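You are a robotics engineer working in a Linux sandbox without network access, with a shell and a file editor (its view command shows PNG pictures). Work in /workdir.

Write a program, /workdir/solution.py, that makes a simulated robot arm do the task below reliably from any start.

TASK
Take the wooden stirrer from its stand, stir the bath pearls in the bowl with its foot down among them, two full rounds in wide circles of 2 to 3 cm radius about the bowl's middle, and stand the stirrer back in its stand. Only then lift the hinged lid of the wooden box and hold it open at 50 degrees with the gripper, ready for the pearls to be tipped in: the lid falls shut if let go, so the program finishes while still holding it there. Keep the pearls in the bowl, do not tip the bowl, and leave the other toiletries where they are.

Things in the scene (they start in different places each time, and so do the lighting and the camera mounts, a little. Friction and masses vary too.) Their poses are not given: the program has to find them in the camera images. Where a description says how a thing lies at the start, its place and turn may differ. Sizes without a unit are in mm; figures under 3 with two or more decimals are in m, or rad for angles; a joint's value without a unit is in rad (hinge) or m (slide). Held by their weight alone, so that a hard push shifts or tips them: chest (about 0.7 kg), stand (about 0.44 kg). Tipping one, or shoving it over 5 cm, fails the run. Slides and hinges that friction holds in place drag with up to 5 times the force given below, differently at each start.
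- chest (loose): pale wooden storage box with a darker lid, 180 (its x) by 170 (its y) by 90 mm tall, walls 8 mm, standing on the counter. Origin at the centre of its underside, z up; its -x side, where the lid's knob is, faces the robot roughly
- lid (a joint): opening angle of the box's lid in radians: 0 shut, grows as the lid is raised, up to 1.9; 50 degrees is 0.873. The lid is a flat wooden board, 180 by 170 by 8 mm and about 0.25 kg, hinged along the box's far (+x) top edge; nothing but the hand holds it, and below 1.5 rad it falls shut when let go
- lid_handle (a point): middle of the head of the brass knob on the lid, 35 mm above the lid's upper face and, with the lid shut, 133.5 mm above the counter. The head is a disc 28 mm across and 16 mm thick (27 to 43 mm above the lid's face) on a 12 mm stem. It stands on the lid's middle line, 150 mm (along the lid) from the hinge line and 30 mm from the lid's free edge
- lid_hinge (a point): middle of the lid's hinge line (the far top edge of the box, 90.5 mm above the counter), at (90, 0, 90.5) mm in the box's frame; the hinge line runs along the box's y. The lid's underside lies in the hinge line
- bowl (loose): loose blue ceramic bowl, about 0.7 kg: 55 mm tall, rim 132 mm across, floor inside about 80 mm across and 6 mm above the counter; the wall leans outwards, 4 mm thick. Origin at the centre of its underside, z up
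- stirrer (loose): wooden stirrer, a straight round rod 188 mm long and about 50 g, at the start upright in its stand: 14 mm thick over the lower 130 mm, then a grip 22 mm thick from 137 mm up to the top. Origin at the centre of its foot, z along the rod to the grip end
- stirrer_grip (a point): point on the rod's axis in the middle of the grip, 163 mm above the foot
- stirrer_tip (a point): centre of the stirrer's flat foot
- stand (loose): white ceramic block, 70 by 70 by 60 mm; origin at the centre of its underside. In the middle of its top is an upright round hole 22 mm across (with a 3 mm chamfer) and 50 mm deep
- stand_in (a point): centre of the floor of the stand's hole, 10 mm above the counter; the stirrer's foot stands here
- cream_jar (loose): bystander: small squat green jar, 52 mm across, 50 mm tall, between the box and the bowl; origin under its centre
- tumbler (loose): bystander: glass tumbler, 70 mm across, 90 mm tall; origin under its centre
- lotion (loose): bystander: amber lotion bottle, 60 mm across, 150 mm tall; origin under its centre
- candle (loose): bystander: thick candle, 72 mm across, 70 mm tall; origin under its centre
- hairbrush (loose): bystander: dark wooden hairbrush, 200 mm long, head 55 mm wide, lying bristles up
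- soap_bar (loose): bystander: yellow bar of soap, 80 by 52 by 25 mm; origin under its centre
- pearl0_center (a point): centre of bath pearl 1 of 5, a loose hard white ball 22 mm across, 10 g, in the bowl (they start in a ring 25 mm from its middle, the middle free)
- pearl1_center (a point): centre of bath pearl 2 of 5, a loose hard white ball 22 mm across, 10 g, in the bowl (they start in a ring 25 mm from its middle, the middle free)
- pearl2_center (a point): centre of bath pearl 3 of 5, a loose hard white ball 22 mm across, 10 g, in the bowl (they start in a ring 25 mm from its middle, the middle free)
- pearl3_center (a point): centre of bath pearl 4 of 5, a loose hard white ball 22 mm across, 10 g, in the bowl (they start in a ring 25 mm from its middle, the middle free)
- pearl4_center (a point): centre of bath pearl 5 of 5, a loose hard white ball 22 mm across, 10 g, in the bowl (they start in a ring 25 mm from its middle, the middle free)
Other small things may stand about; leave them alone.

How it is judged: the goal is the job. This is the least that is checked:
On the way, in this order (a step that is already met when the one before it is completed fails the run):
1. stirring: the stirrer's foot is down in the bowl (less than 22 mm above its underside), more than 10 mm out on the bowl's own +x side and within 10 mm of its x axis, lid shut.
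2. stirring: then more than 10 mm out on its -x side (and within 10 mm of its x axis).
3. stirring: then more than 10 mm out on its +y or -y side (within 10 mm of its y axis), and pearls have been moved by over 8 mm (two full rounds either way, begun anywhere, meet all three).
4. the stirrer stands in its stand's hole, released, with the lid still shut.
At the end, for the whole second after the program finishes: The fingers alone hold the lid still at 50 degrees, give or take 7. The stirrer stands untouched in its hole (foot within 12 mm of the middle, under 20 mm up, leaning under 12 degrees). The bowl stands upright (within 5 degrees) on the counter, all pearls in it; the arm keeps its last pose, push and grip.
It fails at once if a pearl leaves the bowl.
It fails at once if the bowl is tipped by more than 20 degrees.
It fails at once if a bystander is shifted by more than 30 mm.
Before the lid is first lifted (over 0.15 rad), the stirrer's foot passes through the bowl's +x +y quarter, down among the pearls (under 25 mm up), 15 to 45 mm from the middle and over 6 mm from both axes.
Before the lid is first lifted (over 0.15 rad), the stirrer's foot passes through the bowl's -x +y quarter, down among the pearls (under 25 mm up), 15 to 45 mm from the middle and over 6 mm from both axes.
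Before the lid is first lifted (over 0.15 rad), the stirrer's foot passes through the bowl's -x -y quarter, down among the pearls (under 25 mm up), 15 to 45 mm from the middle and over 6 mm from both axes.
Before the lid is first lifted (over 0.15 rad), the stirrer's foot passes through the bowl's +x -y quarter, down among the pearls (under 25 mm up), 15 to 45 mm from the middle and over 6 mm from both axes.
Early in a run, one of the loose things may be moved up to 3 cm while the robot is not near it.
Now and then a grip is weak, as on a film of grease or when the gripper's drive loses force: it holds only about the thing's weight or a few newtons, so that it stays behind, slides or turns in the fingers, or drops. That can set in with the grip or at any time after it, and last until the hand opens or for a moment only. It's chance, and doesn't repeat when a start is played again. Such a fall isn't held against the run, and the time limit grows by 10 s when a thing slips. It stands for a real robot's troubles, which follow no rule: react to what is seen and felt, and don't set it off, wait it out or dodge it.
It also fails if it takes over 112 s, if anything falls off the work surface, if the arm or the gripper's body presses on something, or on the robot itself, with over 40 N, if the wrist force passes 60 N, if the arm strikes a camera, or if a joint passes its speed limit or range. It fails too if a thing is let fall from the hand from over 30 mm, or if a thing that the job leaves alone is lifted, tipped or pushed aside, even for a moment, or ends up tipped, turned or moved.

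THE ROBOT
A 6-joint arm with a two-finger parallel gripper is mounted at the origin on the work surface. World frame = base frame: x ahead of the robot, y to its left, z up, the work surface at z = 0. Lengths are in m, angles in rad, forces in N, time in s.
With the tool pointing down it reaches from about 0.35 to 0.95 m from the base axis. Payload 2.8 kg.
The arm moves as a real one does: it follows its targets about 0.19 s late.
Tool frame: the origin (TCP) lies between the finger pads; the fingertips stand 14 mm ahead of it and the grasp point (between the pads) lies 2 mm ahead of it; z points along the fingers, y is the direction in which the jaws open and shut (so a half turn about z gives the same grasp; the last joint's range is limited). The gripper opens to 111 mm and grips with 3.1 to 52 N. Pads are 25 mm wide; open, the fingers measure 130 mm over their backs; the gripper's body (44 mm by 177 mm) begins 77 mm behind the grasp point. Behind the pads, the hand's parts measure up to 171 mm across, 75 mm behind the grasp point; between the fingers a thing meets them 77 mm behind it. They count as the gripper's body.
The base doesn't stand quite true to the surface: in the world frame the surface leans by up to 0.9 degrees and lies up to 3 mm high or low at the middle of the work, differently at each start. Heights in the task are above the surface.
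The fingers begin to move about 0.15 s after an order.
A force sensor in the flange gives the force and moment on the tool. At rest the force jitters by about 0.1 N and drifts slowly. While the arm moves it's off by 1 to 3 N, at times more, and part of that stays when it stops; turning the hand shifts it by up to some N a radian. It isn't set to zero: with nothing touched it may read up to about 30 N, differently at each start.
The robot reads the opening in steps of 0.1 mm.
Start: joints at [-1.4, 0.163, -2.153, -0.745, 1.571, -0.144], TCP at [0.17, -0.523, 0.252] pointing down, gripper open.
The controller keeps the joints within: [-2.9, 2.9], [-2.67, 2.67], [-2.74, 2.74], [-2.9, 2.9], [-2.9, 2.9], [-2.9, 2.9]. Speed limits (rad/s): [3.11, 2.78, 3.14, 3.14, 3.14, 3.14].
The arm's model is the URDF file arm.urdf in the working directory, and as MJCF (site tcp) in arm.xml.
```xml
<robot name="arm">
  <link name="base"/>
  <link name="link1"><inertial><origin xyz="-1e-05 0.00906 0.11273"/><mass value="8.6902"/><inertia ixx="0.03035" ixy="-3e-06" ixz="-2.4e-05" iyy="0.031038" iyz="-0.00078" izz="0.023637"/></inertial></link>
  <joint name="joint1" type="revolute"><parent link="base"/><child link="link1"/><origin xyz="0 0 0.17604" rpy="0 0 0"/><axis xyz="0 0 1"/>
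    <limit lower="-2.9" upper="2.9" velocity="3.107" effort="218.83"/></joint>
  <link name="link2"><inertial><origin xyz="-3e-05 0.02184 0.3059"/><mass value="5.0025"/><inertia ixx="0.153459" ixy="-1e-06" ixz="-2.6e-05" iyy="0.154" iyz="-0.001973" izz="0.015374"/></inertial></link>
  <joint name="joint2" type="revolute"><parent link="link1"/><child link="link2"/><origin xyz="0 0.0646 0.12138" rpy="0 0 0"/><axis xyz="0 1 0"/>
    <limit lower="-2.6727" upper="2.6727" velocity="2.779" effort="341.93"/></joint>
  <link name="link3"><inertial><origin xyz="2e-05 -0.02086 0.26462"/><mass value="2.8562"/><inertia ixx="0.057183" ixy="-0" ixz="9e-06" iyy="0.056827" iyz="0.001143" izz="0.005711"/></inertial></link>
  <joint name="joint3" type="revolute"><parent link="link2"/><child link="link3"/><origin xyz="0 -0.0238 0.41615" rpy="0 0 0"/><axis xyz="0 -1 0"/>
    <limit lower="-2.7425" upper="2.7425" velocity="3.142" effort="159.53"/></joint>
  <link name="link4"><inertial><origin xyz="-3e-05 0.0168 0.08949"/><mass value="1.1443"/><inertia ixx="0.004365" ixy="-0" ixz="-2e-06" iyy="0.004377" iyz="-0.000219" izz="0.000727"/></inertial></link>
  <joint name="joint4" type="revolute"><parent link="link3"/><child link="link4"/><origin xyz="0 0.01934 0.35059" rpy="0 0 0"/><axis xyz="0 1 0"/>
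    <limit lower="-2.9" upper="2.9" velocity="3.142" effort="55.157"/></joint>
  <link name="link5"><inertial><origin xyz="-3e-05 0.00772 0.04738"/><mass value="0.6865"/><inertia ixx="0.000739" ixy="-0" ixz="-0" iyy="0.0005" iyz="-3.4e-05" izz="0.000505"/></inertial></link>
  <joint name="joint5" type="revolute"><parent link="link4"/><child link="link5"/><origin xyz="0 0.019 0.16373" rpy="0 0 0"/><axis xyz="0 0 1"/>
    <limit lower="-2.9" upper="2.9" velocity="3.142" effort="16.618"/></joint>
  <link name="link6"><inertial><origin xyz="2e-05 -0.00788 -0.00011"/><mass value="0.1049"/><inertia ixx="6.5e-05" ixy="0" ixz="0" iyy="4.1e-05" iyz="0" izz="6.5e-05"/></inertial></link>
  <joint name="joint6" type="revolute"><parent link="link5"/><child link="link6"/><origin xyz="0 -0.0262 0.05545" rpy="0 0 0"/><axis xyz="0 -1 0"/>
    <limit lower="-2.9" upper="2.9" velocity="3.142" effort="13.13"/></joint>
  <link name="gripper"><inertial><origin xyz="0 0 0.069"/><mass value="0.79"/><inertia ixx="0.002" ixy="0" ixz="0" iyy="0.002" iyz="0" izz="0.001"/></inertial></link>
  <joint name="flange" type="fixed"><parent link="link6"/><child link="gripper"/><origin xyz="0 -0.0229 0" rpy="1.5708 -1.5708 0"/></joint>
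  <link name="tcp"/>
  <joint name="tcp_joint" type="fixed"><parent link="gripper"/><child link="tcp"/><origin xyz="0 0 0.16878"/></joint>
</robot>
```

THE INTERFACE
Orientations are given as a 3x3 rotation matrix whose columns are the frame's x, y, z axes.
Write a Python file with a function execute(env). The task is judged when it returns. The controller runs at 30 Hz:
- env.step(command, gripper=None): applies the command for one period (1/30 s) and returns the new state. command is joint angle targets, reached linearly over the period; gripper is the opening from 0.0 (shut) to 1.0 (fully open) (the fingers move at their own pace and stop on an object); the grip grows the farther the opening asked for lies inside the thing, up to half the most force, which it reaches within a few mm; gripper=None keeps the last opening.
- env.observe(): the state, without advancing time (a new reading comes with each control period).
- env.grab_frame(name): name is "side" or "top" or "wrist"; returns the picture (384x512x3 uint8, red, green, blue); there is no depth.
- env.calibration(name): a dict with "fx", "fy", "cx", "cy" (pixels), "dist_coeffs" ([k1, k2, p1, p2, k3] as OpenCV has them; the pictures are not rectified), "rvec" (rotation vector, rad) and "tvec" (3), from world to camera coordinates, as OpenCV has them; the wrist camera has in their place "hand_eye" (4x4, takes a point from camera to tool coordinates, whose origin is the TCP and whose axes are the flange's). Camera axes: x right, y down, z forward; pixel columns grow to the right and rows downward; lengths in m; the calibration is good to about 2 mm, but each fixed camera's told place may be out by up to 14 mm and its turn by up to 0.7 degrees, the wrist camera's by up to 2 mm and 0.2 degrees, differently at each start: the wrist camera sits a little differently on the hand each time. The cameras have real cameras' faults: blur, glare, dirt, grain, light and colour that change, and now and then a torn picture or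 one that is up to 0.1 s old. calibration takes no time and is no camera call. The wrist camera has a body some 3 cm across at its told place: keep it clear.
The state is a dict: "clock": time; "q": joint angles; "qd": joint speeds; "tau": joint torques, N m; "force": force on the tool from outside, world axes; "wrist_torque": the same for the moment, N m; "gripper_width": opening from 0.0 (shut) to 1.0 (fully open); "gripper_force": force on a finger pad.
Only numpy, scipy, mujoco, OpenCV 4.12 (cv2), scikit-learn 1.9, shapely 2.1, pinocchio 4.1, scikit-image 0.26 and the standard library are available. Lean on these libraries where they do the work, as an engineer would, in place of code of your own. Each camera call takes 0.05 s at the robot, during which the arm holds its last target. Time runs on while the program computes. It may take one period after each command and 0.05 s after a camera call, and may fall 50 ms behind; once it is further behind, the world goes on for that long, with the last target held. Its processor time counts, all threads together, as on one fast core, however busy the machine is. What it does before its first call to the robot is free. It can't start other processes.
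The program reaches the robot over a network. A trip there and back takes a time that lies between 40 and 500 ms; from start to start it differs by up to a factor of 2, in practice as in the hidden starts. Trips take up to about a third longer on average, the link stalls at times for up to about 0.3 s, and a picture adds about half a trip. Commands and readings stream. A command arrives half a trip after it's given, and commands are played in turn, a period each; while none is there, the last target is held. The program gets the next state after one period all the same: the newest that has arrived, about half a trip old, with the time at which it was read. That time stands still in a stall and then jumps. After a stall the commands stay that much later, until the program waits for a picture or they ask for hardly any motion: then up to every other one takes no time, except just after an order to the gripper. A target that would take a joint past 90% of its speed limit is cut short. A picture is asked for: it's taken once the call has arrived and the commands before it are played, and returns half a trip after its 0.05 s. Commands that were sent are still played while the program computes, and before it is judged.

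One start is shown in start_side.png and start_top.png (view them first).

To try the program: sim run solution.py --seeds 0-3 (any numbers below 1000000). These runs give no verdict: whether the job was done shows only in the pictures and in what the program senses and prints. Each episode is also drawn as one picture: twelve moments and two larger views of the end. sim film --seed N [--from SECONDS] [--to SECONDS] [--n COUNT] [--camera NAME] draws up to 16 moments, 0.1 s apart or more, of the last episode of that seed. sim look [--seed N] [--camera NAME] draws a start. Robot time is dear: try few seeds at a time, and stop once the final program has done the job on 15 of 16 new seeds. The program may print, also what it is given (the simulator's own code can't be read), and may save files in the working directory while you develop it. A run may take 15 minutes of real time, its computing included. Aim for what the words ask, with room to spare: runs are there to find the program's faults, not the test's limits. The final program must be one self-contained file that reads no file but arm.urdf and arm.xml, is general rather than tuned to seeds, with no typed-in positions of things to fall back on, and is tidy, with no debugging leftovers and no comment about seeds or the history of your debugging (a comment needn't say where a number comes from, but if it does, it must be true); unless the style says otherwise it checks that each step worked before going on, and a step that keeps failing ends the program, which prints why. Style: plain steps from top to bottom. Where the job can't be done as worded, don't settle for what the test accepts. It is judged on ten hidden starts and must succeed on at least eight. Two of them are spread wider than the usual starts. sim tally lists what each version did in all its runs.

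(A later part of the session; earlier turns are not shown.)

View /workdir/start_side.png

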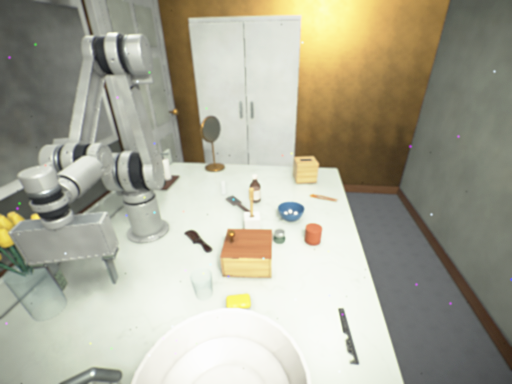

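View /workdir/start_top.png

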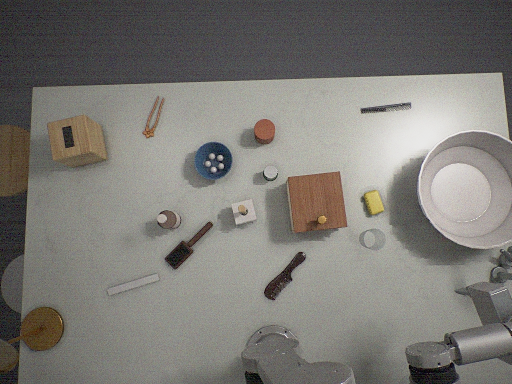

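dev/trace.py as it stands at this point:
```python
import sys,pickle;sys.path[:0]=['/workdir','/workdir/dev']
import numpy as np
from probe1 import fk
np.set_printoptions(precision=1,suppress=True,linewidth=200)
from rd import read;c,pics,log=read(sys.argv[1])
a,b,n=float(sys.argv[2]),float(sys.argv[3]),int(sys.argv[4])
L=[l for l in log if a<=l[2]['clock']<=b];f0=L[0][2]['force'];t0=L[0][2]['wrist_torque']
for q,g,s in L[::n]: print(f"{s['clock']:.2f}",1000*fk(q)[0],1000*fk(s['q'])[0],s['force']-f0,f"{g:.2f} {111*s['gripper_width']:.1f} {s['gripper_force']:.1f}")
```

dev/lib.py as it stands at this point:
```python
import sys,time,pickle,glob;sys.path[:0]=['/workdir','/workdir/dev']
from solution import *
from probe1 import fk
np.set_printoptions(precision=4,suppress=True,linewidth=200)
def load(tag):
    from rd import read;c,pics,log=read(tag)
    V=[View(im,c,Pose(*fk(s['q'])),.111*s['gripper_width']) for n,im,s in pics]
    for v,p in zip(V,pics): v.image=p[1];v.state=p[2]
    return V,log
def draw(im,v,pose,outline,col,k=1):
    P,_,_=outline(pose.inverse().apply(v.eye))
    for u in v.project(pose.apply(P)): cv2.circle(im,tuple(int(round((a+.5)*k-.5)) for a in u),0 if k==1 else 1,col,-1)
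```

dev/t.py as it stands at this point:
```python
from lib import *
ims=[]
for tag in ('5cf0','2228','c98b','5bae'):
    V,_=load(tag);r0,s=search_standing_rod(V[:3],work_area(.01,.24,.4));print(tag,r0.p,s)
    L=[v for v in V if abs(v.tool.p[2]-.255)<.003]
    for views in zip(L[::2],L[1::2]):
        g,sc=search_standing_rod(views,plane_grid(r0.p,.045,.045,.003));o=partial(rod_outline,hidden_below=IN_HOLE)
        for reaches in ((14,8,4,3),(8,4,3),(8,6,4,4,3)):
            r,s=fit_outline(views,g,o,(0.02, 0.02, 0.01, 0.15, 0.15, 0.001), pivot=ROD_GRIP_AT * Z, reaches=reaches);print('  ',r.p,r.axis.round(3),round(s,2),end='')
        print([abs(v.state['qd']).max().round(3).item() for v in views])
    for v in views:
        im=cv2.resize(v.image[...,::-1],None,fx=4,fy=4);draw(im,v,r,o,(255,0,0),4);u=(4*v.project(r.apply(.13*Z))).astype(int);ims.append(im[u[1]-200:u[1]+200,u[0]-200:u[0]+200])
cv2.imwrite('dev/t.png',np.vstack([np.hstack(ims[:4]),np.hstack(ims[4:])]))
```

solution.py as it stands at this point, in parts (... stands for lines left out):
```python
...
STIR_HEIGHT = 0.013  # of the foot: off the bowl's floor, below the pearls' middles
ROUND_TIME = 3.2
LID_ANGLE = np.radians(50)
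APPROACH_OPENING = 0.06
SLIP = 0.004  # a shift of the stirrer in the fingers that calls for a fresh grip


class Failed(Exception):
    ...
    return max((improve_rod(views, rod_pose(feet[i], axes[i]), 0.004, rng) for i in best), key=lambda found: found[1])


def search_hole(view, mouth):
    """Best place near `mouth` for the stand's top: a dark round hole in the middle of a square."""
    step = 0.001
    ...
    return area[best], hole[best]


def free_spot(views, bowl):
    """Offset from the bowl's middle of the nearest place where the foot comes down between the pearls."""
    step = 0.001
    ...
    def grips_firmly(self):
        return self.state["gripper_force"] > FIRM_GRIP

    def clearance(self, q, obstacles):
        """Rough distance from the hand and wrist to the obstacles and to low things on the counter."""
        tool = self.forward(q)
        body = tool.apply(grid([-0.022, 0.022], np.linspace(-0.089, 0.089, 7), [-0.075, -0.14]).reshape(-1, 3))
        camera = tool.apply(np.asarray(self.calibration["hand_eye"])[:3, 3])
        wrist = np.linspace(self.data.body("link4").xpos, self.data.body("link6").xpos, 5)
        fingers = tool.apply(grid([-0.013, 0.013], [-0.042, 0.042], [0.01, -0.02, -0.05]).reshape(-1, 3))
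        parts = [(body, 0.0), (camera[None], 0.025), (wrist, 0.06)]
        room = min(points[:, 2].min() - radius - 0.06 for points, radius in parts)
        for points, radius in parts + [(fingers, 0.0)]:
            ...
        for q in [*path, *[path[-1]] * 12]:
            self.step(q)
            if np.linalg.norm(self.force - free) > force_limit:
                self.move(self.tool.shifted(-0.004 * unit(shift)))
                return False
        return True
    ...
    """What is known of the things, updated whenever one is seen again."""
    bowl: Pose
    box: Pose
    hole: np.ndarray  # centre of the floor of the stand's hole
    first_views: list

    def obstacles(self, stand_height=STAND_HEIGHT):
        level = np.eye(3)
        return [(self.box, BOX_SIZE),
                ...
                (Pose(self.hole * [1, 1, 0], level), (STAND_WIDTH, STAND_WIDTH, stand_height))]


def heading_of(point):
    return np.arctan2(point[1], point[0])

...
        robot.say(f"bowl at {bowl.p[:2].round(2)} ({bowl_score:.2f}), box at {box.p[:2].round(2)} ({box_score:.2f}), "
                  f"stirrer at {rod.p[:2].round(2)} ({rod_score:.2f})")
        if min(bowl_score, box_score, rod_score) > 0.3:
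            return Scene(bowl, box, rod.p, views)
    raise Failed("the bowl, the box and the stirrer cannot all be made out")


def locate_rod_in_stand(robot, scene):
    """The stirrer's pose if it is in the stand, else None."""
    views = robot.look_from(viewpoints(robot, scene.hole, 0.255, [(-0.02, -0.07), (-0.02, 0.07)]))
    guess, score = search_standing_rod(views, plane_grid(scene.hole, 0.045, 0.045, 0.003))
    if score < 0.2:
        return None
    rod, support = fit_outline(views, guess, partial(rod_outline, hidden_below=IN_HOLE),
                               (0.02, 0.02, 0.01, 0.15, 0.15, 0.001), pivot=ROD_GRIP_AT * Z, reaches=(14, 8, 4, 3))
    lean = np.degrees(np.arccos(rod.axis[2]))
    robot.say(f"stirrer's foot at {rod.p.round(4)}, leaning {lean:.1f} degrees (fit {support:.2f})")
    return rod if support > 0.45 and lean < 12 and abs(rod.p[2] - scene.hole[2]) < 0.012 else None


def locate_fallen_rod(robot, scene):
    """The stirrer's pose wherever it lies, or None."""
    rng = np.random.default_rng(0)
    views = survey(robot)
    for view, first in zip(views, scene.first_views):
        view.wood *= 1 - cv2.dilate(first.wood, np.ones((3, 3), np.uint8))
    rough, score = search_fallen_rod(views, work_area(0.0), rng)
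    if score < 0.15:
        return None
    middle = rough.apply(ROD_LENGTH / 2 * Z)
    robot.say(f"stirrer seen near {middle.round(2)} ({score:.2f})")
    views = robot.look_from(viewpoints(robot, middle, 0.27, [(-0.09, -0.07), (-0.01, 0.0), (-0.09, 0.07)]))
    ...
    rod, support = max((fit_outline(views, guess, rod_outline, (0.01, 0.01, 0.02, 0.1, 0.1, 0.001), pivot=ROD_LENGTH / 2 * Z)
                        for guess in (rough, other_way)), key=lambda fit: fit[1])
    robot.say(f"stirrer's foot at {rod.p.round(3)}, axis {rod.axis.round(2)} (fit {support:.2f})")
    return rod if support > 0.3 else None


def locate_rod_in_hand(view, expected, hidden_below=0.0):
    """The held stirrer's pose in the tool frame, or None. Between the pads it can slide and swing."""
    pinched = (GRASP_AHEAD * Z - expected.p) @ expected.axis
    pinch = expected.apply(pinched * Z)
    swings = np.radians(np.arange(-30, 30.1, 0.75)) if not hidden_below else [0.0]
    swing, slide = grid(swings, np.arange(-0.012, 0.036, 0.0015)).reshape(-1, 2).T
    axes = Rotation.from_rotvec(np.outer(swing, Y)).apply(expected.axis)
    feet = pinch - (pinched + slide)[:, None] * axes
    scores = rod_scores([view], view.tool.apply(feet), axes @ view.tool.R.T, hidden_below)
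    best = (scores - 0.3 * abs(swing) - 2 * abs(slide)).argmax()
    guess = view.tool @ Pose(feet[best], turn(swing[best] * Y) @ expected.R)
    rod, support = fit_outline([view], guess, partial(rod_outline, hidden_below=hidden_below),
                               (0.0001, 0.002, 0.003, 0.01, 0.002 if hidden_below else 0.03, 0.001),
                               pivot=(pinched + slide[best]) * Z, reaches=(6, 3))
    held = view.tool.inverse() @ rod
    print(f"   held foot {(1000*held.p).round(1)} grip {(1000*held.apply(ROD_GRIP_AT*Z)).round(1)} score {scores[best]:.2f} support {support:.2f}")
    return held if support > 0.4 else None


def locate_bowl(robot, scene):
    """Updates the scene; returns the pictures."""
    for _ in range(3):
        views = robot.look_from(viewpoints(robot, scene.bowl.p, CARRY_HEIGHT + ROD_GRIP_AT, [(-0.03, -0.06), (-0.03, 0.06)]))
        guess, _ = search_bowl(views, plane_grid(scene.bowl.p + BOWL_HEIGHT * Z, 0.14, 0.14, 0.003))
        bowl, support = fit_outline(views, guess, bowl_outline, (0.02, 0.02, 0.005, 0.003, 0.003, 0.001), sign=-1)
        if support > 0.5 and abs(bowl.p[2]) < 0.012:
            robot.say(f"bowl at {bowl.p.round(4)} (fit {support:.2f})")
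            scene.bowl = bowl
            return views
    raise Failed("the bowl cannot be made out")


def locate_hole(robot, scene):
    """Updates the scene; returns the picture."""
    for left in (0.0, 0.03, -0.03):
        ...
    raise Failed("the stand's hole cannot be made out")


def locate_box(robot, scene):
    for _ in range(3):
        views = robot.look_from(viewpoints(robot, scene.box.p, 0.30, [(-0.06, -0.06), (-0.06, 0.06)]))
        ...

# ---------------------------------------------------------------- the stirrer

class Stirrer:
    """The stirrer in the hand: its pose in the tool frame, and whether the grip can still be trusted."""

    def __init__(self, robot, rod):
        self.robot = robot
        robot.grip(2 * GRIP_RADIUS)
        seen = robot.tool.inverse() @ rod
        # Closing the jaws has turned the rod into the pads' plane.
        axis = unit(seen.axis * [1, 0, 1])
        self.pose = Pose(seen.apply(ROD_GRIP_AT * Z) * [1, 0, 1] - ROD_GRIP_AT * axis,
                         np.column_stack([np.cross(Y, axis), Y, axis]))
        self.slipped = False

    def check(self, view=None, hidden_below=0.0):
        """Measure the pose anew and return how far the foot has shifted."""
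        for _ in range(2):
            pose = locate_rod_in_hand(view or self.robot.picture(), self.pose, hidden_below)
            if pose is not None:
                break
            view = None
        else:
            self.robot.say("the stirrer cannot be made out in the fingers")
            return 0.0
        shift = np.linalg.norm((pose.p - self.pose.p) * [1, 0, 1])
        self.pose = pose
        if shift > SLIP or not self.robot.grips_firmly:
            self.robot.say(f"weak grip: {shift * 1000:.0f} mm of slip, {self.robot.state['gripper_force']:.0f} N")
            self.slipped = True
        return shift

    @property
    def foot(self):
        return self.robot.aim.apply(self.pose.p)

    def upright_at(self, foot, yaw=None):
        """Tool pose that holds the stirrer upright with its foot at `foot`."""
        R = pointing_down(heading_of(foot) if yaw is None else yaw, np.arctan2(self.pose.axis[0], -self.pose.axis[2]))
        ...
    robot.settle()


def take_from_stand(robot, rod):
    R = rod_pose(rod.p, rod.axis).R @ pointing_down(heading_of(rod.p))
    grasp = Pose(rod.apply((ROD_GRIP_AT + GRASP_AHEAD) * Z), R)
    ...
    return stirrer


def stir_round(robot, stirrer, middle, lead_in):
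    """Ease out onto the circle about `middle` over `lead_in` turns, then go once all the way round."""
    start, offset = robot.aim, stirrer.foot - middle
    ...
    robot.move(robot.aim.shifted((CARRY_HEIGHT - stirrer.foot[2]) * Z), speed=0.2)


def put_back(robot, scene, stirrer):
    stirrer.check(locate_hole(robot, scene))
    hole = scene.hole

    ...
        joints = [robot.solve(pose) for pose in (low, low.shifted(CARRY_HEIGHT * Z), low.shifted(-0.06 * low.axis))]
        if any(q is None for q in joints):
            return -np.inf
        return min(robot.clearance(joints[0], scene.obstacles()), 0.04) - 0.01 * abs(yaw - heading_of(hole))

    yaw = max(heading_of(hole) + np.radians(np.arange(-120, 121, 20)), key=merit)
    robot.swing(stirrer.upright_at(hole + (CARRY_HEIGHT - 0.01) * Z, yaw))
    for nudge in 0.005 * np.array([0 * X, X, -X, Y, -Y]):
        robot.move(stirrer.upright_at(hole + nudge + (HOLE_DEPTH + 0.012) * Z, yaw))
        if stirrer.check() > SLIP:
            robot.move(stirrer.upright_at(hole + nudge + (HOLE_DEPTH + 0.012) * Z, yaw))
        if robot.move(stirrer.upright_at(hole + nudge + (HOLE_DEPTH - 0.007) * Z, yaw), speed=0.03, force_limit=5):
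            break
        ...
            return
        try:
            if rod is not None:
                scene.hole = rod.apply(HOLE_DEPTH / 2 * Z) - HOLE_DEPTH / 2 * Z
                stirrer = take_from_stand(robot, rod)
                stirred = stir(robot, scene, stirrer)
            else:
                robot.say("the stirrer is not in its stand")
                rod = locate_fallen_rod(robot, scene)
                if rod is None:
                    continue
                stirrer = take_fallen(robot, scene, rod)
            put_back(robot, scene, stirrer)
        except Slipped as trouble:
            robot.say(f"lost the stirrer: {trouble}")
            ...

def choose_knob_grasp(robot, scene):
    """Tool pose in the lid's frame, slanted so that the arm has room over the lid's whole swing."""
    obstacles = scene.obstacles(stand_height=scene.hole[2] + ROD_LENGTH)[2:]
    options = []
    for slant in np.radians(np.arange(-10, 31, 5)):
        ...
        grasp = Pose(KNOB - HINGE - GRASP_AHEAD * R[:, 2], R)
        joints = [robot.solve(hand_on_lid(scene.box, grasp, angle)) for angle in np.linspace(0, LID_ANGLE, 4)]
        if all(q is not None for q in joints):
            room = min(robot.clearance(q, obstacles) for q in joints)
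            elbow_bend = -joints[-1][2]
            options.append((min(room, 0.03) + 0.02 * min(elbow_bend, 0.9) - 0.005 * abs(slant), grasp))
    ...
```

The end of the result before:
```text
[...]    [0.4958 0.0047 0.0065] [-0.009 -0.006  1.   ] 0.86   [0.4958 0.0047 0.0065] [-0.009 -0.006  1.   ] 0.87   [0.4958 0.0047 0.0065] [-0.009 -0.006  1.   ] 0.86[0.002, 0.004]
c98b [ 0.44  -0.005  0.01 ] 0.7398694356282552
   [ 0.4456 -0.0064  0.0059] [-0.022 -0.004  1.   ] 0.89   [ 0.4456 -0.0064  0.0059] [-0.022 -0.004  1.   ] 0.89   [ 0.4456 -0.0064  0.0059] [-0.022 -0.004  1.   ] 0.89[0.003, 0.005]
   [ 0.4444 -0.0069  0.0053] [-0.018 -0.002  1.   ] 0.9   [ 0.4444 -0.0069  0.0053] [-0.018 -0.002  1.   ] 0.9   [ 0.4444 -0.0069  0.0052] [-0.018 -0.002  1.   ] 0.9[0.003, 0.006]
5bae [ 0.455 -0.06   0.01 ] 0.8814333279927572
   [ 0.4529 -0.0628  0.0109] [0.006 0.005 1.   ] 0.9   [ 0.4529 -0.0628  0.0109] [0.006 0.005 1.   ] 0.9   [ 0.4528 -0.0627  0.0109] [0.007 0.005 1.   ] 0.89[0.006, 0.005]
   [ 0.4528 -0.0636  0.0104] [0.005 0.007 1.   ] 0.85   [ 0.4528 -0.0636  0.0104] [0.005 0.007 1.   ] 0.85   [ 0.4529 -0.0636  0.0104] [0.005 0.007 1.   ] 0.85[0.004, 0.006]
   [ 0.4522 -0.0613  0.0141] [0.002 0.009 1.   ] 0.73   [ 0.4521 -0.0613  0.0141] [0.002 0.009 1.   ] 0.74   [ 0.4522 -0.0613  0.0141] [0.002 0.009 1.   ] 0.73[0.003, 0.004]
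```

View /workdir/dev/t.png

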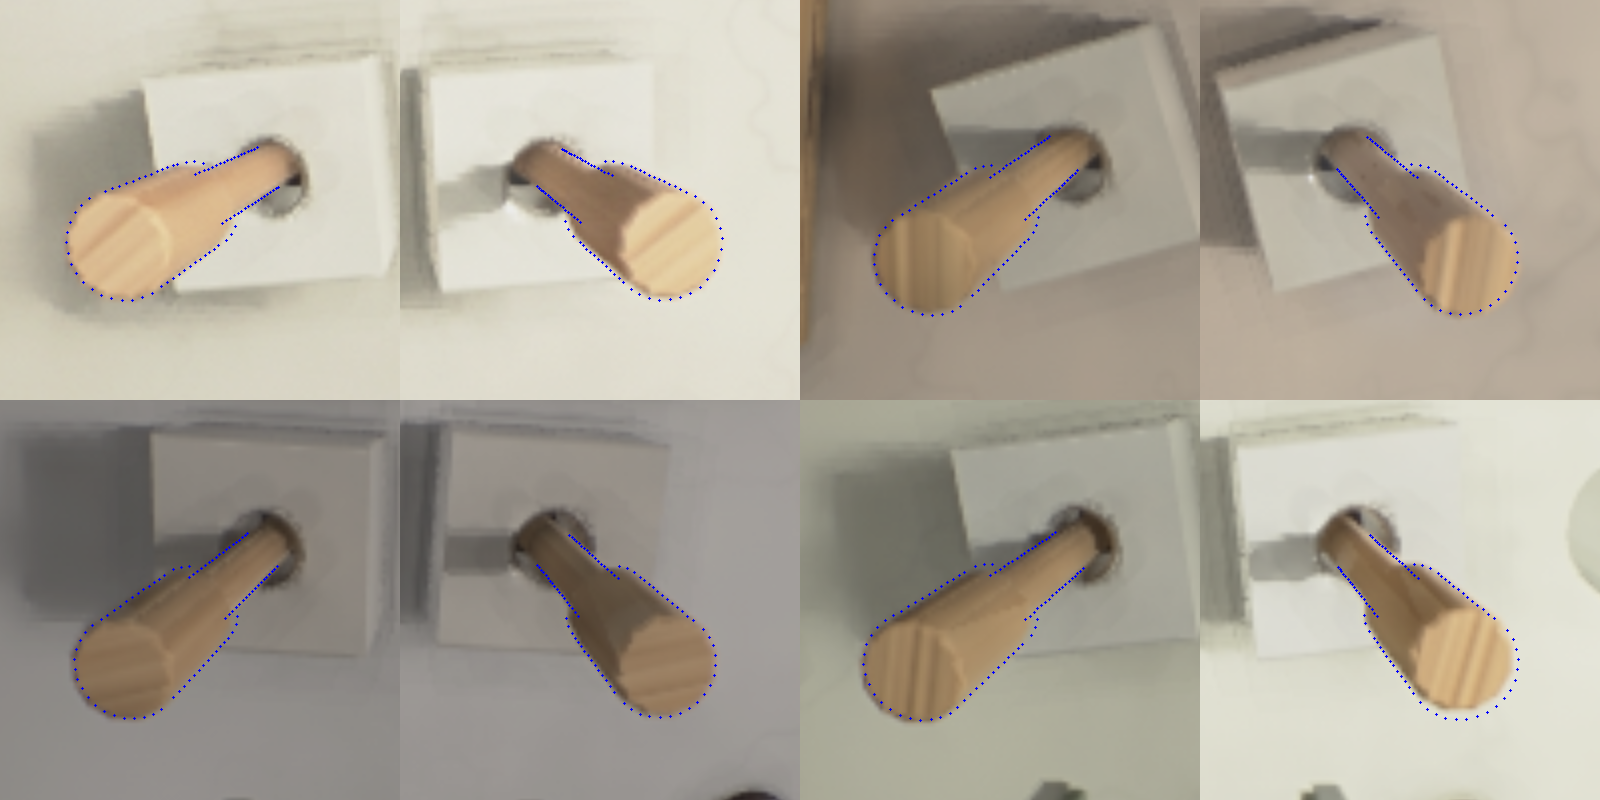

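```bash
cd /workdir; python3 dev/trace.py 5bae 51.7 52.8 1 | cut -c1-60; cat > dev/t.py <<'E'
from lib import *
for tag in ('5cf0','2228','c98b','5bae'):
    V,log=load(tag);T=np.array([l[2]['clock'] for l in log])
    print(tag,[(round(v.state['clock']-T[T<v.state['clock']][-1],2).item(),(1000*np.linalg.norm(fk(log[np.where(T<v.state['clock'])[0][-1]][2]['q'])[0]-v.tool.p)).round(1).item()) for v in V])
V,log=load('5bae');print([ (round(v.state['clock'],2),v.tool.p) for v in V if 50<v.state['clock']<53])
E
python3 dev/t.py
```

```text
51.73 [439.3  10.2 255. ] [434.2 -70.2 255.7] [0. 0. 0.] 0.5
51.76 [439.3  10.3 255. ] [435.8 -59.3 255.7] [ 0.5 -0.   0.
51.79 [439.3  10.3 255. ] [437.1 -48.5 255.7] [-0.1 -0.2  0.
51.83 [439.3  10.3 255. ] [438.2 -38.1 255.7] [0.3 0.2 0.8] 
51.86 [439.3  10.3 255. ] [438.9 -28.5 255.7] [-0.7  1.2  0.
51.89 [439.3  10.3 255. ] [439.3 -20.  255.7] [-0.3  1.   0.
51.92 [439.3  10.3 255. ] [439.6 -12.8 255.7] [-0.1  2.2  0.
51.96 [439.3  10.3 255. ] [439.7  -7.  255.7] [-0.7  1.6 -0.
51.99 [439.3  10.3 255. ] [439.8  -2.6 255.7] [ 0.   1.2 -0.
52.02 [439.3  10.3 255. ] [439.8   0.7 255.7] [ 0.7  1.2 -0.
52.06 [439.3  10.3 255. ] [439.8   3.1 255.7] [0.2 0.7 0.7] 
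52.09 [439.3  10.3 255. ] [439.8   4.8 255.7] [ 0.3  0.4 -0.
52.12 [439.3  10.3 255. ] [439.8   5.9 255.7] [-0.1  0.4 -0.
52.16 [439.3  10.3 255. ] [439.8   6.7 255.7] [ 0.1  0.5 -0.
52.19 [439.3  10.3 255. ] [439.7   7.3 255.7] [ 0.2  0.  -0.
52.23 [439.3  10.3 255. ] [439.7   7.7 255.7] [-0.3  0.2 -0.
52.26 [439.3  10.3 255. ] [439.7   8.1 255.7] [-0.1 -0.  -0.
52.29 [439.3  10.3 255. ] [439.7   8.4 255.7] [ 0.  -0.3 -0.
52.33 [439.3  10.3 255. ] [439.7   8.6 255.7] [ 0.  -0.1 -0.
52.65 [439.4  10.4 255.1] [439.7   9.9 255.7] [-0.1 -0.3 -0.
52.68 [440.3  10.9 255.4] [439.7   9.9 255.7] [-0.2 -0.2 -0.
52.72 [442.6  12.2 256.3] [439.7  10.  255.7] [ 0.  -0.4 -0.
52.75 [446.5  14.5 257.8] [439.7  10.  255.7] [-0.2 -0.5 -0.
52.78 [452.2  18.  260. ] [439.7  10.  255.7] [ 0.1 -0.2 -0.
5cf0 [(0.27, 1.5), (0.26, 0.7), (0.26, 1.2), (0.27, 1.2), (0.26, 0.5), (0.27, 0.0), (0.27, 0.7), (0.26, 1.0), (0.26, 0.4), (0.27, 0.7), (0.28, 1.3), (0.26, 1.6), (0.27, 1.7), (0.27, 0.4), (0.26, 1.2), (0.26, 0.8), (0.26, 0.5), (0.26, 0.3), (0.38, 0.0), (0.27, 0.2)]
2228 [(0.32, 1.5), (0.32, 0.7), (0.32, 1.3), (0.32, 0.9), (0.31, 0.6), (0.31, 0.3), (0.31, 1.4), (0.32, 0.5), (0.33, 0.5), (0.32, 0.9), (0.32, 0.0), (0.32, 1.1), (0.32, 1.5), (0.32, 1.6), (0.32, 0.4), (0.31, 1.3), (0.32, 0.3), (0.32, 1.1), (0.32, 0.5), (0.32, 0.5), (0.32, 1.4), (0.32, 1.1), (0.31, 1.6), (0.32, 0.6), (0.32, 1.5), (0.32, 0.9), (0.32, 0.6), (0.31, 0.3), (0.31, 0.0)]
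c98b [(0.23, 1.2), (0.23, 0.6), (0.23, 1.3), (0.23, 1.2), (0.23, 0.4), (0.23, 0.2), (0.23, 0.7), (0.24, 0.4), (0.23, 0.5), (0.24, 1.1), (0.23, 1.5), (0.24, 1.8), (0.23, 0.3), (0.24, 1.1), (0.23, 1.4), (0.24, 0.4), (0.23, 0.3), (0.22, 0.1)]
5bae [(0.28, 1.6), (0.28, 0.7), (0.29, 1.0), (0.28, 1.1), (0.28, 0.6), (0.28, 0.1), (0.28, 0.5), (0.28, 1.3), (0.28, 0.3), (0.28, 0.9), (0.28, 0.5), (0.3, 0.3), (0.28, 0.9), (0.28, 1.9), (0.29, 1.6), (0.28, 0.4), (0.29, 1.2), (0.28, 1.7), (0.28, 0.5), (0.29, 0.3), (0.28, 0.0)]
[(51.06, array([ 0.4207, -0.1282,  0.2551])), (52.62, array([0.4397, 0.0098, 0.2557]))]
```

```bash
cd /workdir; python3 dev/trace.py 5bae 11.0 13.0 3 | cut -c1-6,28-100; python3 - <<'E'
s=open('solution.py').read()
def rep(a,b):
    global s
    assert s.count(a)==1,a
    s=s.replace(a,b)
def between(a,b,new):
    global s
    i=s.index(a);j=s.index(b,i);s=s[:i]+new+s[j:]
rep("SLIP = 0.004  # a shift of the stirrer in the fingers that calls for a fresh grip\n",
"MAX_SLIDE, MAX_SWING = 0.0045, 0.009  # of the stirrer's foot in the hand, before a fresh grip is needed\n")
between("def search_hole","def free_spot",'''def search_stand(view, hole):
    """Best pose near `hole` for the empty stand, whose top shows a dark round hole in a square."""
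    step = 0.00125
    mouth = hole + HOLE_DEPTH * Z
    area = plane_grid(mouth, 0.095, 0.095, step)
    grey, seen = view.at(view.grey, area)
    seen = cv2.erode((seen & (view.at(view.wood, area)[0] < 0.8)).astype(np.uint8), np.ones((5, 5)))
    slope = np.stack(np.gradient(np.log(grey + 10)), axis=-1) * seen[..., None]
    offsets = plane_grid(0, 0.05, 0.05, step)
    radius = np.linalg.norm(offsets, axis=2)

    def mean_over(layer, region):
        return cv2.filter2D(layer.astype(np.float32), -1, region / region.sum(), borderType=cv2.BORDER_REPLICATE)

    around = (radius > 0.017) & (radius < 0.028)
    level = mean_over(grey, around) + 1
    darker = np.clip(1 - mean_over(grey, radius < 0.012) / level, 0, 1)
    uneven = np.sqrt(np.maximum(mean_over((grey + 1) ** 2, around) - level ** 2, 0)) / level
    hole_score = darker / (darker + 2 * uneven + 0.05) * (np.linalg.norm(area - mouth, axis=2) < 0.045)

    best = (-np.inf, None, 0.0)
    for yaw in np.radians(np.arange(0, 90, 4)):
        R = turn(yaw * Z)
        local = abs(offsets @ R)
        score = hole_score.copy()
        for i in (0, 1):
            on_side = (abs(local[..., i] - STAND_WIDTH / 2) < step) & (local[..., 1 - i] < STAND_WIDTH / 2 - 0.004)
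            score += 0.25 * mean_over(np.tanh(abs(slope @ R[:2, i]) / 0.02), on_side)
        place = np.unravel_index(score.argmax(), score.shape)
        if score[place] > best[0]:
            best = score[place], Pose(area[place] - STAND_HEIGHT * Z, R), hole_score[place]
    return best[1:]


def clutter(views, points):
    """How much the views disagree at points of the counter, which they do where something stands."""
    details = []
    for view in views:
        shade = np.log(view.grey + 10)
        values, seen = view.at(shade - cv2.blur(shade, (61, 61)), points)
        details.append(np.where(seen, values, 0.0))
    return np.tanh(np.ptp(details, axis=0) / 0.2)


''')
rep('''    hole: np.ndarray  # centre of the floor of the stand's hole
    first_views: list
''','''    stand: Pose
    first_views: list

    @property
    def hole(self):
        """Centre of the floor of the stand's hole."""
        return self.stand.p + (STAND_HEIGHT - HOLE_DEPTH) * Z
''')
between("    def obstacles(self, stand_height","def heading_of",'''    def obstacles(self):
        """Upright blocks, each a pose at its base and a size."""
        knob = self.box.shifted(self.box.R @ (KNOB * [1, 1, 0]))
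        bowl_strips = [(Pose(self.bowl.p, turn(yaw * Z)), (2 * BOWL_RADIUS, 0.8 * BOWL_RADIUS, BOWL_HEIGHT))
                       for yaw in np.radians([0, 45, 90, 135])]
        return [(self.box, BOX_SIZE), (knob, (KNOB_WIDTH, KNOB_WIDTH, KNOB[2] + 0.008)),
                (self.stand, (STAND_WIDTH, STAND_WIDTH, STAND_HEIGHT)), *bowl_strips]


''')
rep("return Scene(bowl, box, rod.p, views)","return Scene(bowl, box, Pose(rod.p * [1, 1, 0], np.eye(3)), views)")
between("def locate_rod_in_stand","def locate_fallen_rod",'''def locate_rod_in_stand(robot, scene):
    """The stirrer's pose if it is in the stand, else None."""
    for _ in range(2):
        views = robot.look_from(viewpoints(robot, scene.hole, 0.255, [(-0.02, -0.07), (-0.02, 0.07)]))
        guess, score = search_standing_rod(views, plane_grid(scene.hole, 0.045, 0.045, 0.003))
        rod, support = fit_outline(views, guess, partial(rod_outline, hidden_below=IN_HOLE),
                                   (0.02, 0.02, 0.01, 0.15, 0.15, 0.001), pivot=ROD_GRIP_AT * Z, reaches=(14, 8, 4, 3))
        lean = np.degrees(np.arccos(rod.axis[2]))
        if support > 0.45 and lean < 12 and abs(rod.p[2] - scene.hole[2]) < 0.015:
            robot.say(f"stirrer in its stand at {rod.p.round(4)}, leaning {lean:.1f} degrees (fit {support:.2f}) score {score:.2f}")
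            return rod
        stand, score = search_stand(views[-1], scene.hole)
        if score > 0.5:
            robot.say("the stand is empty")
            scene.stand = stand
            break
    return None


''')
rep('''    """The stirrer's pose wherever it lies, or None."""''','''    """The stirrer's pose wherever it lies, or None, and the pictures of its surroundings."""''')
rep('''    if score < 0.15:
        return None
''','''    if score < 0.15:
        return None, views
''')
rep("    return rod if support > 0.3 else None\n","    return (rod if support > 0.3 else None), views\n")
between("def locate_rod_in_hand","def locate_bowl",'''def locate_rod_in_hand(view, expected, hidden_below=0.0):
    """The held stirrer's pose in the tool frame, or None. Between the pads it can slide and swing."""
    pinched = (GRASP_AHEAD * Z - expected.p) @ expected.axis
    pinch = expected.apply(pinched * Z)

    def fit_from(swing, slide):
        R = turn(swing * Y) @ expected.R
        return fit_outline([view], view.tool @ Pose(pinch - (pinched + slide) * R[:, 2], R),
                           partial(rod_outline, hidden_below=hidden_below),
                           (0.0001, 0.003, 0.005, 0.015, 0.002 if hidden_below else 0.05, 0.001),
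                           pivot=(pinched + slide) * Z, reaches=(8, 3))

    swings = [0.0] if hidden_below else np.radians(np.arange(-30, 30.1, 0.75))
    swing, slide = grid(swings, np.arange(-0.012, 0.036, 0.0015)).reshape(-1, 2).T
    axes = Rotation.from_rotvec(np.outer(swing, Y)).apply(expected.axis)
    feet = view.tool.apply(pinch - (pinched + slide)[:, None] * axes)
    scores = rod_scores([view], feet, axes @ view.tool.R.T, hidden_below)
    best = (scores - 0.1 * abs(swing) - abs(slide)).argmax()
    starts = [(0.0, 0.0), (swing[best], slide[best]), (swings[0] / 12, slide[best]), (swings[-1] / 12, slide[best])]
    fits = [fit_from(*start) for start in dict.fromkeys(starts)]
    rod, support = max(fits, key=lambda fit: fit[1])
    if fits[0][1] > support - 0.03:
        rod = fits[0][0]
    held = view.tool.inverse() @ rod
    print(f"   held foot {(1000*held.p).round(1).tolist()} score {scores[best]:.2f} support {[round(float(f[1]),2) for f in fits]}")
    return held if support > 0.4 else None


''')
between("def locate_hole","def locate_box",'''def locate_stand(robot, scene):
    """Updates the scene; returns the picture."""
    for left in (0.0, 0.03, -0.03):
        view, = robot.look_from(viewpoints(robot, scene.hole, CARRY_HEIGHT + ROD_GRIP_AT, [(-0.055, left)]))
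        stand, score = search_stand(view, scene.hole)
        if score > 0.35:
            robot.say(f"stand at {stand.p.round(4)} ({score:.2f})")
            scene.stand = stand
            return view
    raise Failed("the stand's hole cannot be made out")


''')
between("class Stirrer:","    @property\n    def foot",'''class Stirrer:
    """The stirrer in the hand: its pose in the tool frame, and whether the grip can still be trusted."""

    def __init__(self, robot, rod, pinched=ROD_GRIP_AT):
        """Close the fingers on `rod`, `pinched` above its foot."""
        self.robot = robot
        self.width = 2 * (GRIP_RADIUS if pinched > GRIP_START else SHAFT_RADIUS)
        robot.grip(self.width)
        seen = robot.tool.inverse() @ rod
        # Closing the jaws has turned the rod into the pads' plane.
        axis = unit(seen.axis * [1, 0, 1])
        self.pose = Pose(seen.apply(pinched * Z) * [1, 0, 1] - pinched * axis, np.column_stack([np.cross(Y, axis), Y, axis]))
        self.slipped = False

    def measure(self, view=None, hidden_below=0.0):
        """Update the pose from a picture; returns how far the foot has swung and slid down since the last."""
        for _ in range(2):
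            pose = locate_rod_in_hand(view or self.robot.picture(), self.pose, hidden_below)
            if pose is not None:
                swing, _, rise = self.pose.inverse().apply(pose.p)
                self.pose = pose
                return swing, -rise
            view = None
        self.robot.say("the stirrer cannot be made out in the fingers")
        return 0.0, 0.0

    def check(self, view=None, hidden_below=0.0):
        """Measure, and note a grip that gives way."""
        swing, slide = self.measure(view, hidden_below)
        if abs(swing) > MAX_SWING or abs(slide) > MAX_SLIDE or not self.robot.grips_firmly:
            self.robot.say(f"weak grip: the stirrer swung {swing * 1000:.0f} mm and slid {slide * 1000:.0f} mm "
                           f"at {self.robot.state['gripper_force']:.0f} N")
            self.slipped = True

''')
between("def take_from_stand","def stir_round",'''def take_from_stand(robot, scene, rod):
    grasp = Pose(rod.apply((ROD_GRIP_AT + GRASP_AHEAD) * Z), rod_pose(rod.p, rod.axis).R @ pointing_down(heading_of(rod.p)))
    robot.opening = APPROACH_OPENING
    robot.move(grasp.shifted(0.065 * rod.axis))
    close_in(robot, grasp)
    stirrer = Stirrer(robot, rod)
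    stirrer.measure(hidden_below=IN_HOLE)
    scene.stand.p = np.r_[rod.apply(HOLE_DEPTH / 2 * Z)[:2], stirrer.foot[2] - (STAND_HEIGHT - HOLE_DEPTH)]
    robot.move(grasp.shifted(0.015 * rod.axis), speed=0.1)
    stirrer.check(hidden_below=IN_HOLE - 0.015)
    if stirrer.slipped:
        robot.move(robot.aim.shifted(-max(stirrer.foot[2] - scene.hole[2] - 0.003, 0) * rod.axis), speed=0.1)
        raise Slipped("the stirrer did not come along")
    robot.move(grasp.shifted(CARRY_HEIGHT * rod.axis), speed=0.2)
    return stirrer


def choose_fallen_grasp(robot, scene, rod, views):
    """Where along the fallen stirrer to grip and the tool pose for it, slanting towards the foot."""
    obstacles = scene.obstacles()
    counter = min(rod.p[2] - SHAFT_RADIUS, rod.apply(ROD_LENGTH * Z)[2] - GRIP_RADIUS, scene.stand.p[2] + 0.003)
    towards_foot = heading_of(-rod.axis)
    beside = grid(np.linspace(-0.025, 0.02, 10), np.outer([-1, 1], np.linspace(0.02, 0.045, 6)).ravel(), [0.0])[:, :, 0]
    options = []
    for pinched in (0.160, 0.176, 0.148, 0.112, 0.095, 0.078):
        point = rod.apply(pinched * Z)
        crowded = clutter(views, np.r_[point[:2], counter] + beside @ turn(towards_foot * Z).T).mean()
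        for skew, slant in np.radians(grid([0, -15, 15], [25, 12, 0]).reshape(-1, 2)):
            R = pointing_down(towards_foot + skew, slant)
            tcp = point - GRASP_AHEAD * R[:, 2]
            tcp[2] = max(tcp[2], counter + 0.002 + 0.014 * np.cos(slant) + 0.0125 * np.sin(slant))
            q = robot.solve(Pose(tcp, R))
            if q is not None:
                room = min(robot.clearance(q, obstacles, FALLEN_OPENING), 0.010)
                cost = 0.03 * crowded + 0.1 * abs(skew) + 0.03 * abs(pinched - 0.16) - 0.005 * slant
                options.append((room - cost, room, pinched, Pose(tcp, R)))
    if not options:
        raise Failed("the stirrer lies out of reach")
    _, room, pinched, grasp = max(options, key=lambda option: option[0])
    robot.say(f"gripping it {pinched * 1000:.0f} mm from the foot, with {room * 1000:.0f} mm of room")
    if room < -0.004:
        raise Failed("there is no room for the hand where the stirrer lies")
    return pinched, grasp


def take_fallen(robot, scene, rod, views):
    pinched, grasp = choose_fallen_grasp(robot, scene, rod, views)
    robot.opening = FALLEN_OPENING
    robot.swing(grasp.shifted((0.22 - grasp.p[2]) * Z))
    if not robot.move(grasp.shifted(0.012 * Z), speed=0.08, force_limit=8):
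        raise Slipped("the hand met something on the way down")
    robot.move(grasp, speed=0.015, force_limit=6)
    robot.settle()
    stirrer = Stirrer(robot, rod, pinched)
    robot.move(robot.aim.shifted(0.03 * Z), speed=0.1)
    robot.rise(0.28)
    stirrer.measure()
    return stirrer


''')
between("def stir_round","def put_back",'''def stir_round(robot, middle, lead_in):
    """Ease the hand onto the circle about the tool pose `middle` over `lead_in` turns, then go all the way round."""
    offset = robot.aim.p - middle.p
    radius, angle = np.hypot(*offset[:2]), heading_of(offset)
    turns = lead_in + 1.05
    ramp = 0.4
    duration = turns * ROUND_TIME + ramp
    clock = np.arange(PERIOD, duration, PERIOD)
    progress = np.cumsum(np.minimum(1, np.minimum(clock, duration - clock) / ramp))
    for done in turns * progress / progress[-1]:
        spoke = radius + ease(min(done / lead_in, 1.0)) * (STIR_RADIUS - radius)
        robot.step_to(middle.shifted(spoke * turn((angle + 2 * np.pi * done) * Z) @ X))


def stir(robot, scene, stirrer):
    """Two full rounds; returns whether they were done without the stirrer slipping."""
    views = locate_bowl(robot, scene)
    stirrer.check(views[-1])
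    if stirrer.slipped:
        return False
    start = scene.bowl.p
    middle = stirrer.upright_at(start + STIR_HEIGHT * Z)
    entry = middle.shifted(free_spot(views, scene.bowl))
    robot.move(entry.shifted((CARRY_HEIGHT - 0.03) * Z))
    robot.move(entry.shifted(0.024 * Z))
    if not robot.move(entry, speed=0.04, force_limit=5):
        robot.say("the foot came down on something")
        return False
    for lead_in in (0.6, 0.2):
        # Pinched pearls nudge the bowl. The circle follows it, but only so far that the bowl cannot wander off.
        drift = (scene.bowl.p - start) * [1, 1, 0]
        stir_round(robot, middle.shifted(unit(drift) * min(np.linalg.norm(drift), 0.005)), lead_in)
        view = robot.picture()
        bowl, support = fit_outline([view], scene.bowl, bowl_outline, (0.02, 0.02, 0.0002, 0.001, 0.001, 0.001),
                                    sign=-1, reaches=(16, 8, 3))
        if support > 0.5:
            scene.bowl = bowl
        stirrer.check(view)
        if stirrer.slipped:
            return False
        robot.say(f"one round stirred; the bowl is {np.linalg.norm(scene.bowl.p - start) * 1000:.0f} mm from its place")
    return True


def leave_bowl(robot, scene, stirrer):
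    """Lift the stirrer out. If it has slipped down there, first make sure that it comes along at all."""
    if stirrer.slipped and stirrer.foot[2] < BOWL_HEIGHT:
        robot.move(robot.aim.shifted(0.010 * Z), speed=0.1)
        _, slide = stirrer.measure()
        if slide > MAX_SLIDE:
            robot.say("the stirrer stays behind: gripping it afresh where it stands")
            robot.move(stirrer.upright_at(np.r_[stirrer.foot[:2], scene.bowl.p[2] + BOWL_FLOOR]), speed=0.1)
            robot.settle()
            robot.release(stirrer.width + 0.010)
            robot.grip(stirrer.width)
    robot.rise(robot.aim.p[2] + CARRY_HEIGHT - 0.01 - stirrer.foot[2])


''')
rep("stirrer.check(locate_hole(robot, scene))","stirrer.measure(locate_stand(robot, scene))")
rep("robot.clearance(joints[0], scene.obstacles()), 0.04)","robot.clearance(joints[0], scene.obstacles(), APPROACH_OPENING), 0.03)")
rep('''        if stirrer.check() > SLIP:
''','''        if np.hypot(*stirrer.measure()) > 0.003:
''')
rep('''                scene.hole = rod.apply(HOLE_DEPTH / 2 * Z) - HOLE_DEPTH / 2 * Z
                stirrer = take_from_stand(robot, rod)
                stirred = stir(robot, scene, stirrer)
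            else:
                robot.say("the stirrer is not in its stand")
                rod = locate_fallen_rod(robot, scene)
                if rod is None:
                    continue
                stirrer = take_fallen(robot, scene, rod)
''','''                stirrer = take_from_stand(robot, scene, rod)
                stirred = stir(robot, scene, stirrer)
                leave_bowl(robot, scene, stirrer)
            else:
                rod, views = locate_fallen_rod(robot, scene)
                if rod is None:
                    robot.say("the stirrer is not to be seen")
                    continue
                stirrer = take_fallen(robot, scene, rod, views)
''')
rep("obstacles = scene.obstacles(stand_height=scene.hole[2] + ROD_LENGTH)[2:]","standing_stirrer = scene.stand, (STAND_WIDTH, STAND_WIDTH, scene.hole[2] + ROD_LENGTH)")
rep("robot.clearance(q, obstacles) for q","robot.clearance(q, [standing_stirrer], APPROACH_OPENING) for q")
rep("def clearance(self, q, obstacles):","def clearance(self, q, obstacles, opening):")
rep('''        fingers = tool.apply(grid([-0.013, 0.013], [-0.042, 0.042], [0.01, -0.02, -0.05]).reshape(-1, 3))
''','''        fingers = tool.apply([(x, side * (opening / 2 + back), z) for x in (-0.013, 0.0, 0.013) for side in (-1, 1)
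                              for z, back in ((0.014, 0.0), (0.014, 0.010), (-0.02, 0.014), (-0.055, 0.018), (-0.058, 0.045))])
''')
rep("APPROACH_OPENING = 0.06\n","APPROACH_OPENING, FALLEN_OPENING = 0.060, 0.040\n")
rep("self.move(self.tool.shifted(-0.004 * unit(shift)))","self.move(self.tool.shifted(-0.002 * unit(shift)), speed=1.0)")
open('solution.py','w').write(s)
E
cat > dev/t.py <<'E'
from lib import *
for tag in ('5cf0','2228','c98b','5bae'):
    V,_=load(tag);print(tag)
    r0,s=search_standing_rod(V[:3],work_area(.01,.24,.4));r0,s=fit_outline(V[3:5],r0,partial(rod_outline,hidden_below=IN_HOLE),(0.02, 0.02, 0.01, 0.15, 0.15, 0.001), pivot=ROD_GRIP_AT * Z, reaches=(14,8,4,3));print(r0.p)
    print('stand with rod',[search_stand(v,r0.p)[1] for v in V[3:5]])
    h=Pose(np.array([0,0,.165]),np.column_stack([np.cross(Y,-Z),Y,-Z]))
    for i,v in enumerate(V):
        if abs(v.state['gripper_width']*111-21.5)>3: continue
        f=v.tool.apply(h.p);inhole=np.linalg.norm(f[:2]-r0.p[:2])<.02 and f[2]<.055
        t=time.process_time();print(i,f"{v.state['clock']:.1f} {f[2]:.3f}",end='');h=locate_rod_in_hand(v,h,.065-f[2] if inhole else 0)
        if f[2]>.15 and np.linalg.norm(f[:2]-r0.p[:2])<.07: st,sc=search_stand(v,r0.p);print('      stand',st.p,np.degrees(st.yaw),sc,time.process_time()-t)
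E
python3 dev/t.py
```

```text
11.02 452.9 -62.8 174.1] [0. 0. 0.] 0.00 60.0 0.0
11.12 452.7 -62.7 173.6] [-0.4 -0.2  0.1] 0.00 53.3 0.0
11.22 452.5 -62.7 173.2] [-0.2 -0.3  0.1] 0.00 41.6 0.0
11.32 452.5 -62.7 173.1] [-0.3 -0.1 -0.1] 0.00 29.5 0.0
11.42 452.5 -62.7 173.1] [-0.6 -0.1  0. ] 0.00 21.3 26.0
11.52 452.5 -62.7 173.1] [-0.3 -0.  -0.1] 0.00 21.3 26.0
11.62 452.5 -62.7 173.1] [-0.4  0.  -0.2] 0.00 21.6 8.2
11.72 452.5 -62.7 173.1] [-0.3  0.1 -0.2] 0.00 21.6 1.6
11.82 452.5 -62.7 173.1] [-0.3 -0.1 -0.2] 0.00 21.6 1.6
11.92 452.5 -62.7 173.1] [-0.4  0.  -0. ] 0.00 21.6 1.6
12.02 450.5 -62.1 172.7] [ 0.1 -0.9 -0.2] 0.00 21.6 1.6
12.12 448.7 -61.5 176.6] [-0.3 -0.3 -1.6] 0.00 21.6 1.6
12.22 451.  -62.2 185.8] [-0.5 -0.1 -0.7] 0.00 21.6 1.6
12.32 452.4 -62.7 191.9] [-0.6  0.1  0.3] 0.00 21.6 1.6
12.42 452.6 -62.7 193.3] [-0.5  0.  -0.1] 0.00 21.6 1.6
12.52 452.4 -62.7 193. ] [-0.2 -0.  -0.5] 0.00 21.6 1.6
12.90 452.6 -62.7 193.1] [-0.2 -0.  -0.6] 0.00 21.6 1.6
13.00 452.6 -62.7 193.1] [-0.3 -0.1 -0.4] 0.00 21.6 1.6
5cf0
[ 0.4499 -0.0538  0.0115]
stand with rod [np.float32(0.49694175), np.float32(0.58876777)]
5 11.5 0.009   held foot [-0.0, -2.2, 165.1] score 0.88 support [0.91, 0.91]
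6 12.9 0.038   held foot [-0.1, -2.3, 165.0] score 0.92 support [0.95, 0.97]
7 15.7 0.163   held foot [-0.6, -2.1, 164.9] score 0.98 support [0.9, 0.9, 0.91, 0.87]
8 17.1 0.163   held foot [-0.9, -2.6, 165.1] score 1.00 support [0.95, 0.95, 0.95, 0.95]
9 19.4 0.063   held foot [-0.4, -2.1, 165.1] score 1.00 support [0.95, 0.95, 0.95, 0.95]
10 32.3 0.015   held foot [-0.5, -1.9, 165.1] score 1.00 support [0.97, 0.97, 0.97, 0.98]
11 35.0 0.162   held foot [-1.1, -2.2, 165.0] score 0.99 support [0.97, 0.97, 0.97, 0.97]
      stand [ 0.4487 -0.0538  0.0015] 88.0 0.89273614 0.5167362110000004
12 37.2 0.081   held foot [-0.4, -2.2, 164.8] score 0.90 support [0.91, 0.91, 0.93, 0.93]
2228
[0.4921 0.0038 0.0074]
stand with rod [np.float32(0.46836329), np.float32(0.49327496)]
5 13.0 0.024   held foot [0.0, -1.5, 164.3] score 0.93 support [0.92, 0.92]
6 15.9 0.164   held foot [0.1, -1.7, 164.4] score 0.93 support [0.97, 0.97, 0.95, 0.97]
7 17.4 0.163   held foot [-0.3, -1.5, 164.3] score 0.92 support [0.97, 0.97, 0.94, 0.91]
8 26.6 0.007   held foot [-1.0, -1.7, 164.4] score 0.91 support [0.87, 0.91, 0.89, 0.89]
9 27.9 0.015   held foot [-0.9, -1.7, 164.4] score 0.94 support [0.95, 0.95, 0.95, 0.95]
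10 30.3 0.001   held foot [-1.2, -2.0, 169.4] score 0.91 support [0.86, 0.92, 0.85, 0.88]
11 31.7 0.004   held foot [-0.6, -1.9, 169.3] score 0.91 support [0.89, 0.89, 0.89, 0.89]
12 34.6 0.158   held foot [-1.0, -1.9, 168.7] score 1.00 support [0.92, 0.92, 0.91, 0.91]
      stand [ 0.4908  0.0038 -0.0026] 15.999999999999996 0.8648877 0.524689154999999
13 37.4 0.067   held foot [-0.5, -1.9, 169.0] score 1.00 support [0.95, 0.95, 0.94, 0.94]
16 49.1 0.023   held foot [-0.5, -2.0, 165.7] score 0.97 support [0.96, 0.94]
17 52.0 0.163   held foot [0.0, -2.1, 165.8] score 0.94 support [0.97, 0.97, 0.95, 0.97]
18 53.5 0.162   held foot [-0.4, -2.2, 165.7] score 0.98 support [0.93, 0.93, 0.95, 0.91]
19 62.8 0.007   held foot [0.4, -2.2, 165.9] score 0.86 support [0.97, 0.95, 0.95, 0.97]
20 67.8 0.007   held foot [-1.3, -2.2, 165.9] score 0.88 support [0.97, 0.97, 0.97, 0.95]
21 70.8 0.161   held foot [-1.5, -2.2, 165.4] score 1.00 support [0.95, 0.95, 0.95, 0.94]
      stand [ 0.4908  0.0038 -0.0026] 15.999999999999996 0.869834 0.49769309999999933
22 73.4 0.070   held foot [-1.1, -2.2, 165.8] score 0.98 support [0.94, 0.94, 0.94, 0.95]
c98b
[ 0.4456 -0.0064  0.0059]
stand with rod [np.float32(0.48533162), np.float32(0.49449557)]
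5 12.0 0.023   held foot [-0.0, -2.3, 164.6] score 0.93 support [0.96, 0.96]
6 14.8 0.163   held foot [-1.0, -2.0, 163.8] score 1.00 support [0.95, 0.95, 0.95, 0.95]
7 16.2 0.164   held foot [-1.0, -2.0, 163.8] score 1.00 support [0.95, 0.95, 0.95, 0.95]
8 25.1 0.010   held foot [-0.9, -2.0, 163.9] score 0.93 support [0.95, 0.94, 0.94, 0.94]
9 30.0 0.010   held foot [-0.6, -2.1, 163.9] score 0.94 support [0.97, 0.95, 0.95, 0.95]
10 32.6 0.164   held foot [-1.6, -2.0, 164.4] score 1.00 support [0.95, 0.95, 0.95, 0.94]
      stand [ 0.4443 -0.0077 -0.0041] 84.0 0.88599193 0.5220546010000007
11 35.2 0.066   held foot [-1.1, -2.1, 164.5] score 1.00 support [0.95, 0.95, 0.95, 0.95]
5bae
[ 0.4529 -0.0628  0.0109]
stand with rod [np.float32(0.46675086), np.float32(0.52192235)]
5 12.8 0.028   held foot [-0.1, -2.4, 184.5] score 0.99 support [0.65, 0.92]
8 21.6 0.008   held foot [-0.1, -2.6, 182.9] score 0.86 support [0.81, 0.74]
9 24.4 0.145   held foot [-6.6, -2.9, 191.9] score 0.88 support [0.9, 0.9, 0.9, 0.55]
10 25.9 0.136   held foot [-6.6, -3.2, 192.9] score 0.88 support [0.9, 0.9, 0.91, 0.9]
11 34.9 -0.016   held foot [-6.6, -2.7, 192.1] score 0.88 support [0.94, 0.94, 0.93, 0.91]
12 40.0 -0.015   held foot [-2.8, -2.9, 193.3] score 0.87 support [0.89, 0.89, 0.9, 0.89]
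13 42.7 0.134   held foot [-8.1, -3.1, 197.8] score 0.87 support [0.87, 0.87, 0.87, 0.87]
14 45.3 0.037   held foot [-8.0, -3.2, 197.2] score 0.85 support [0.83, 0.84]
```

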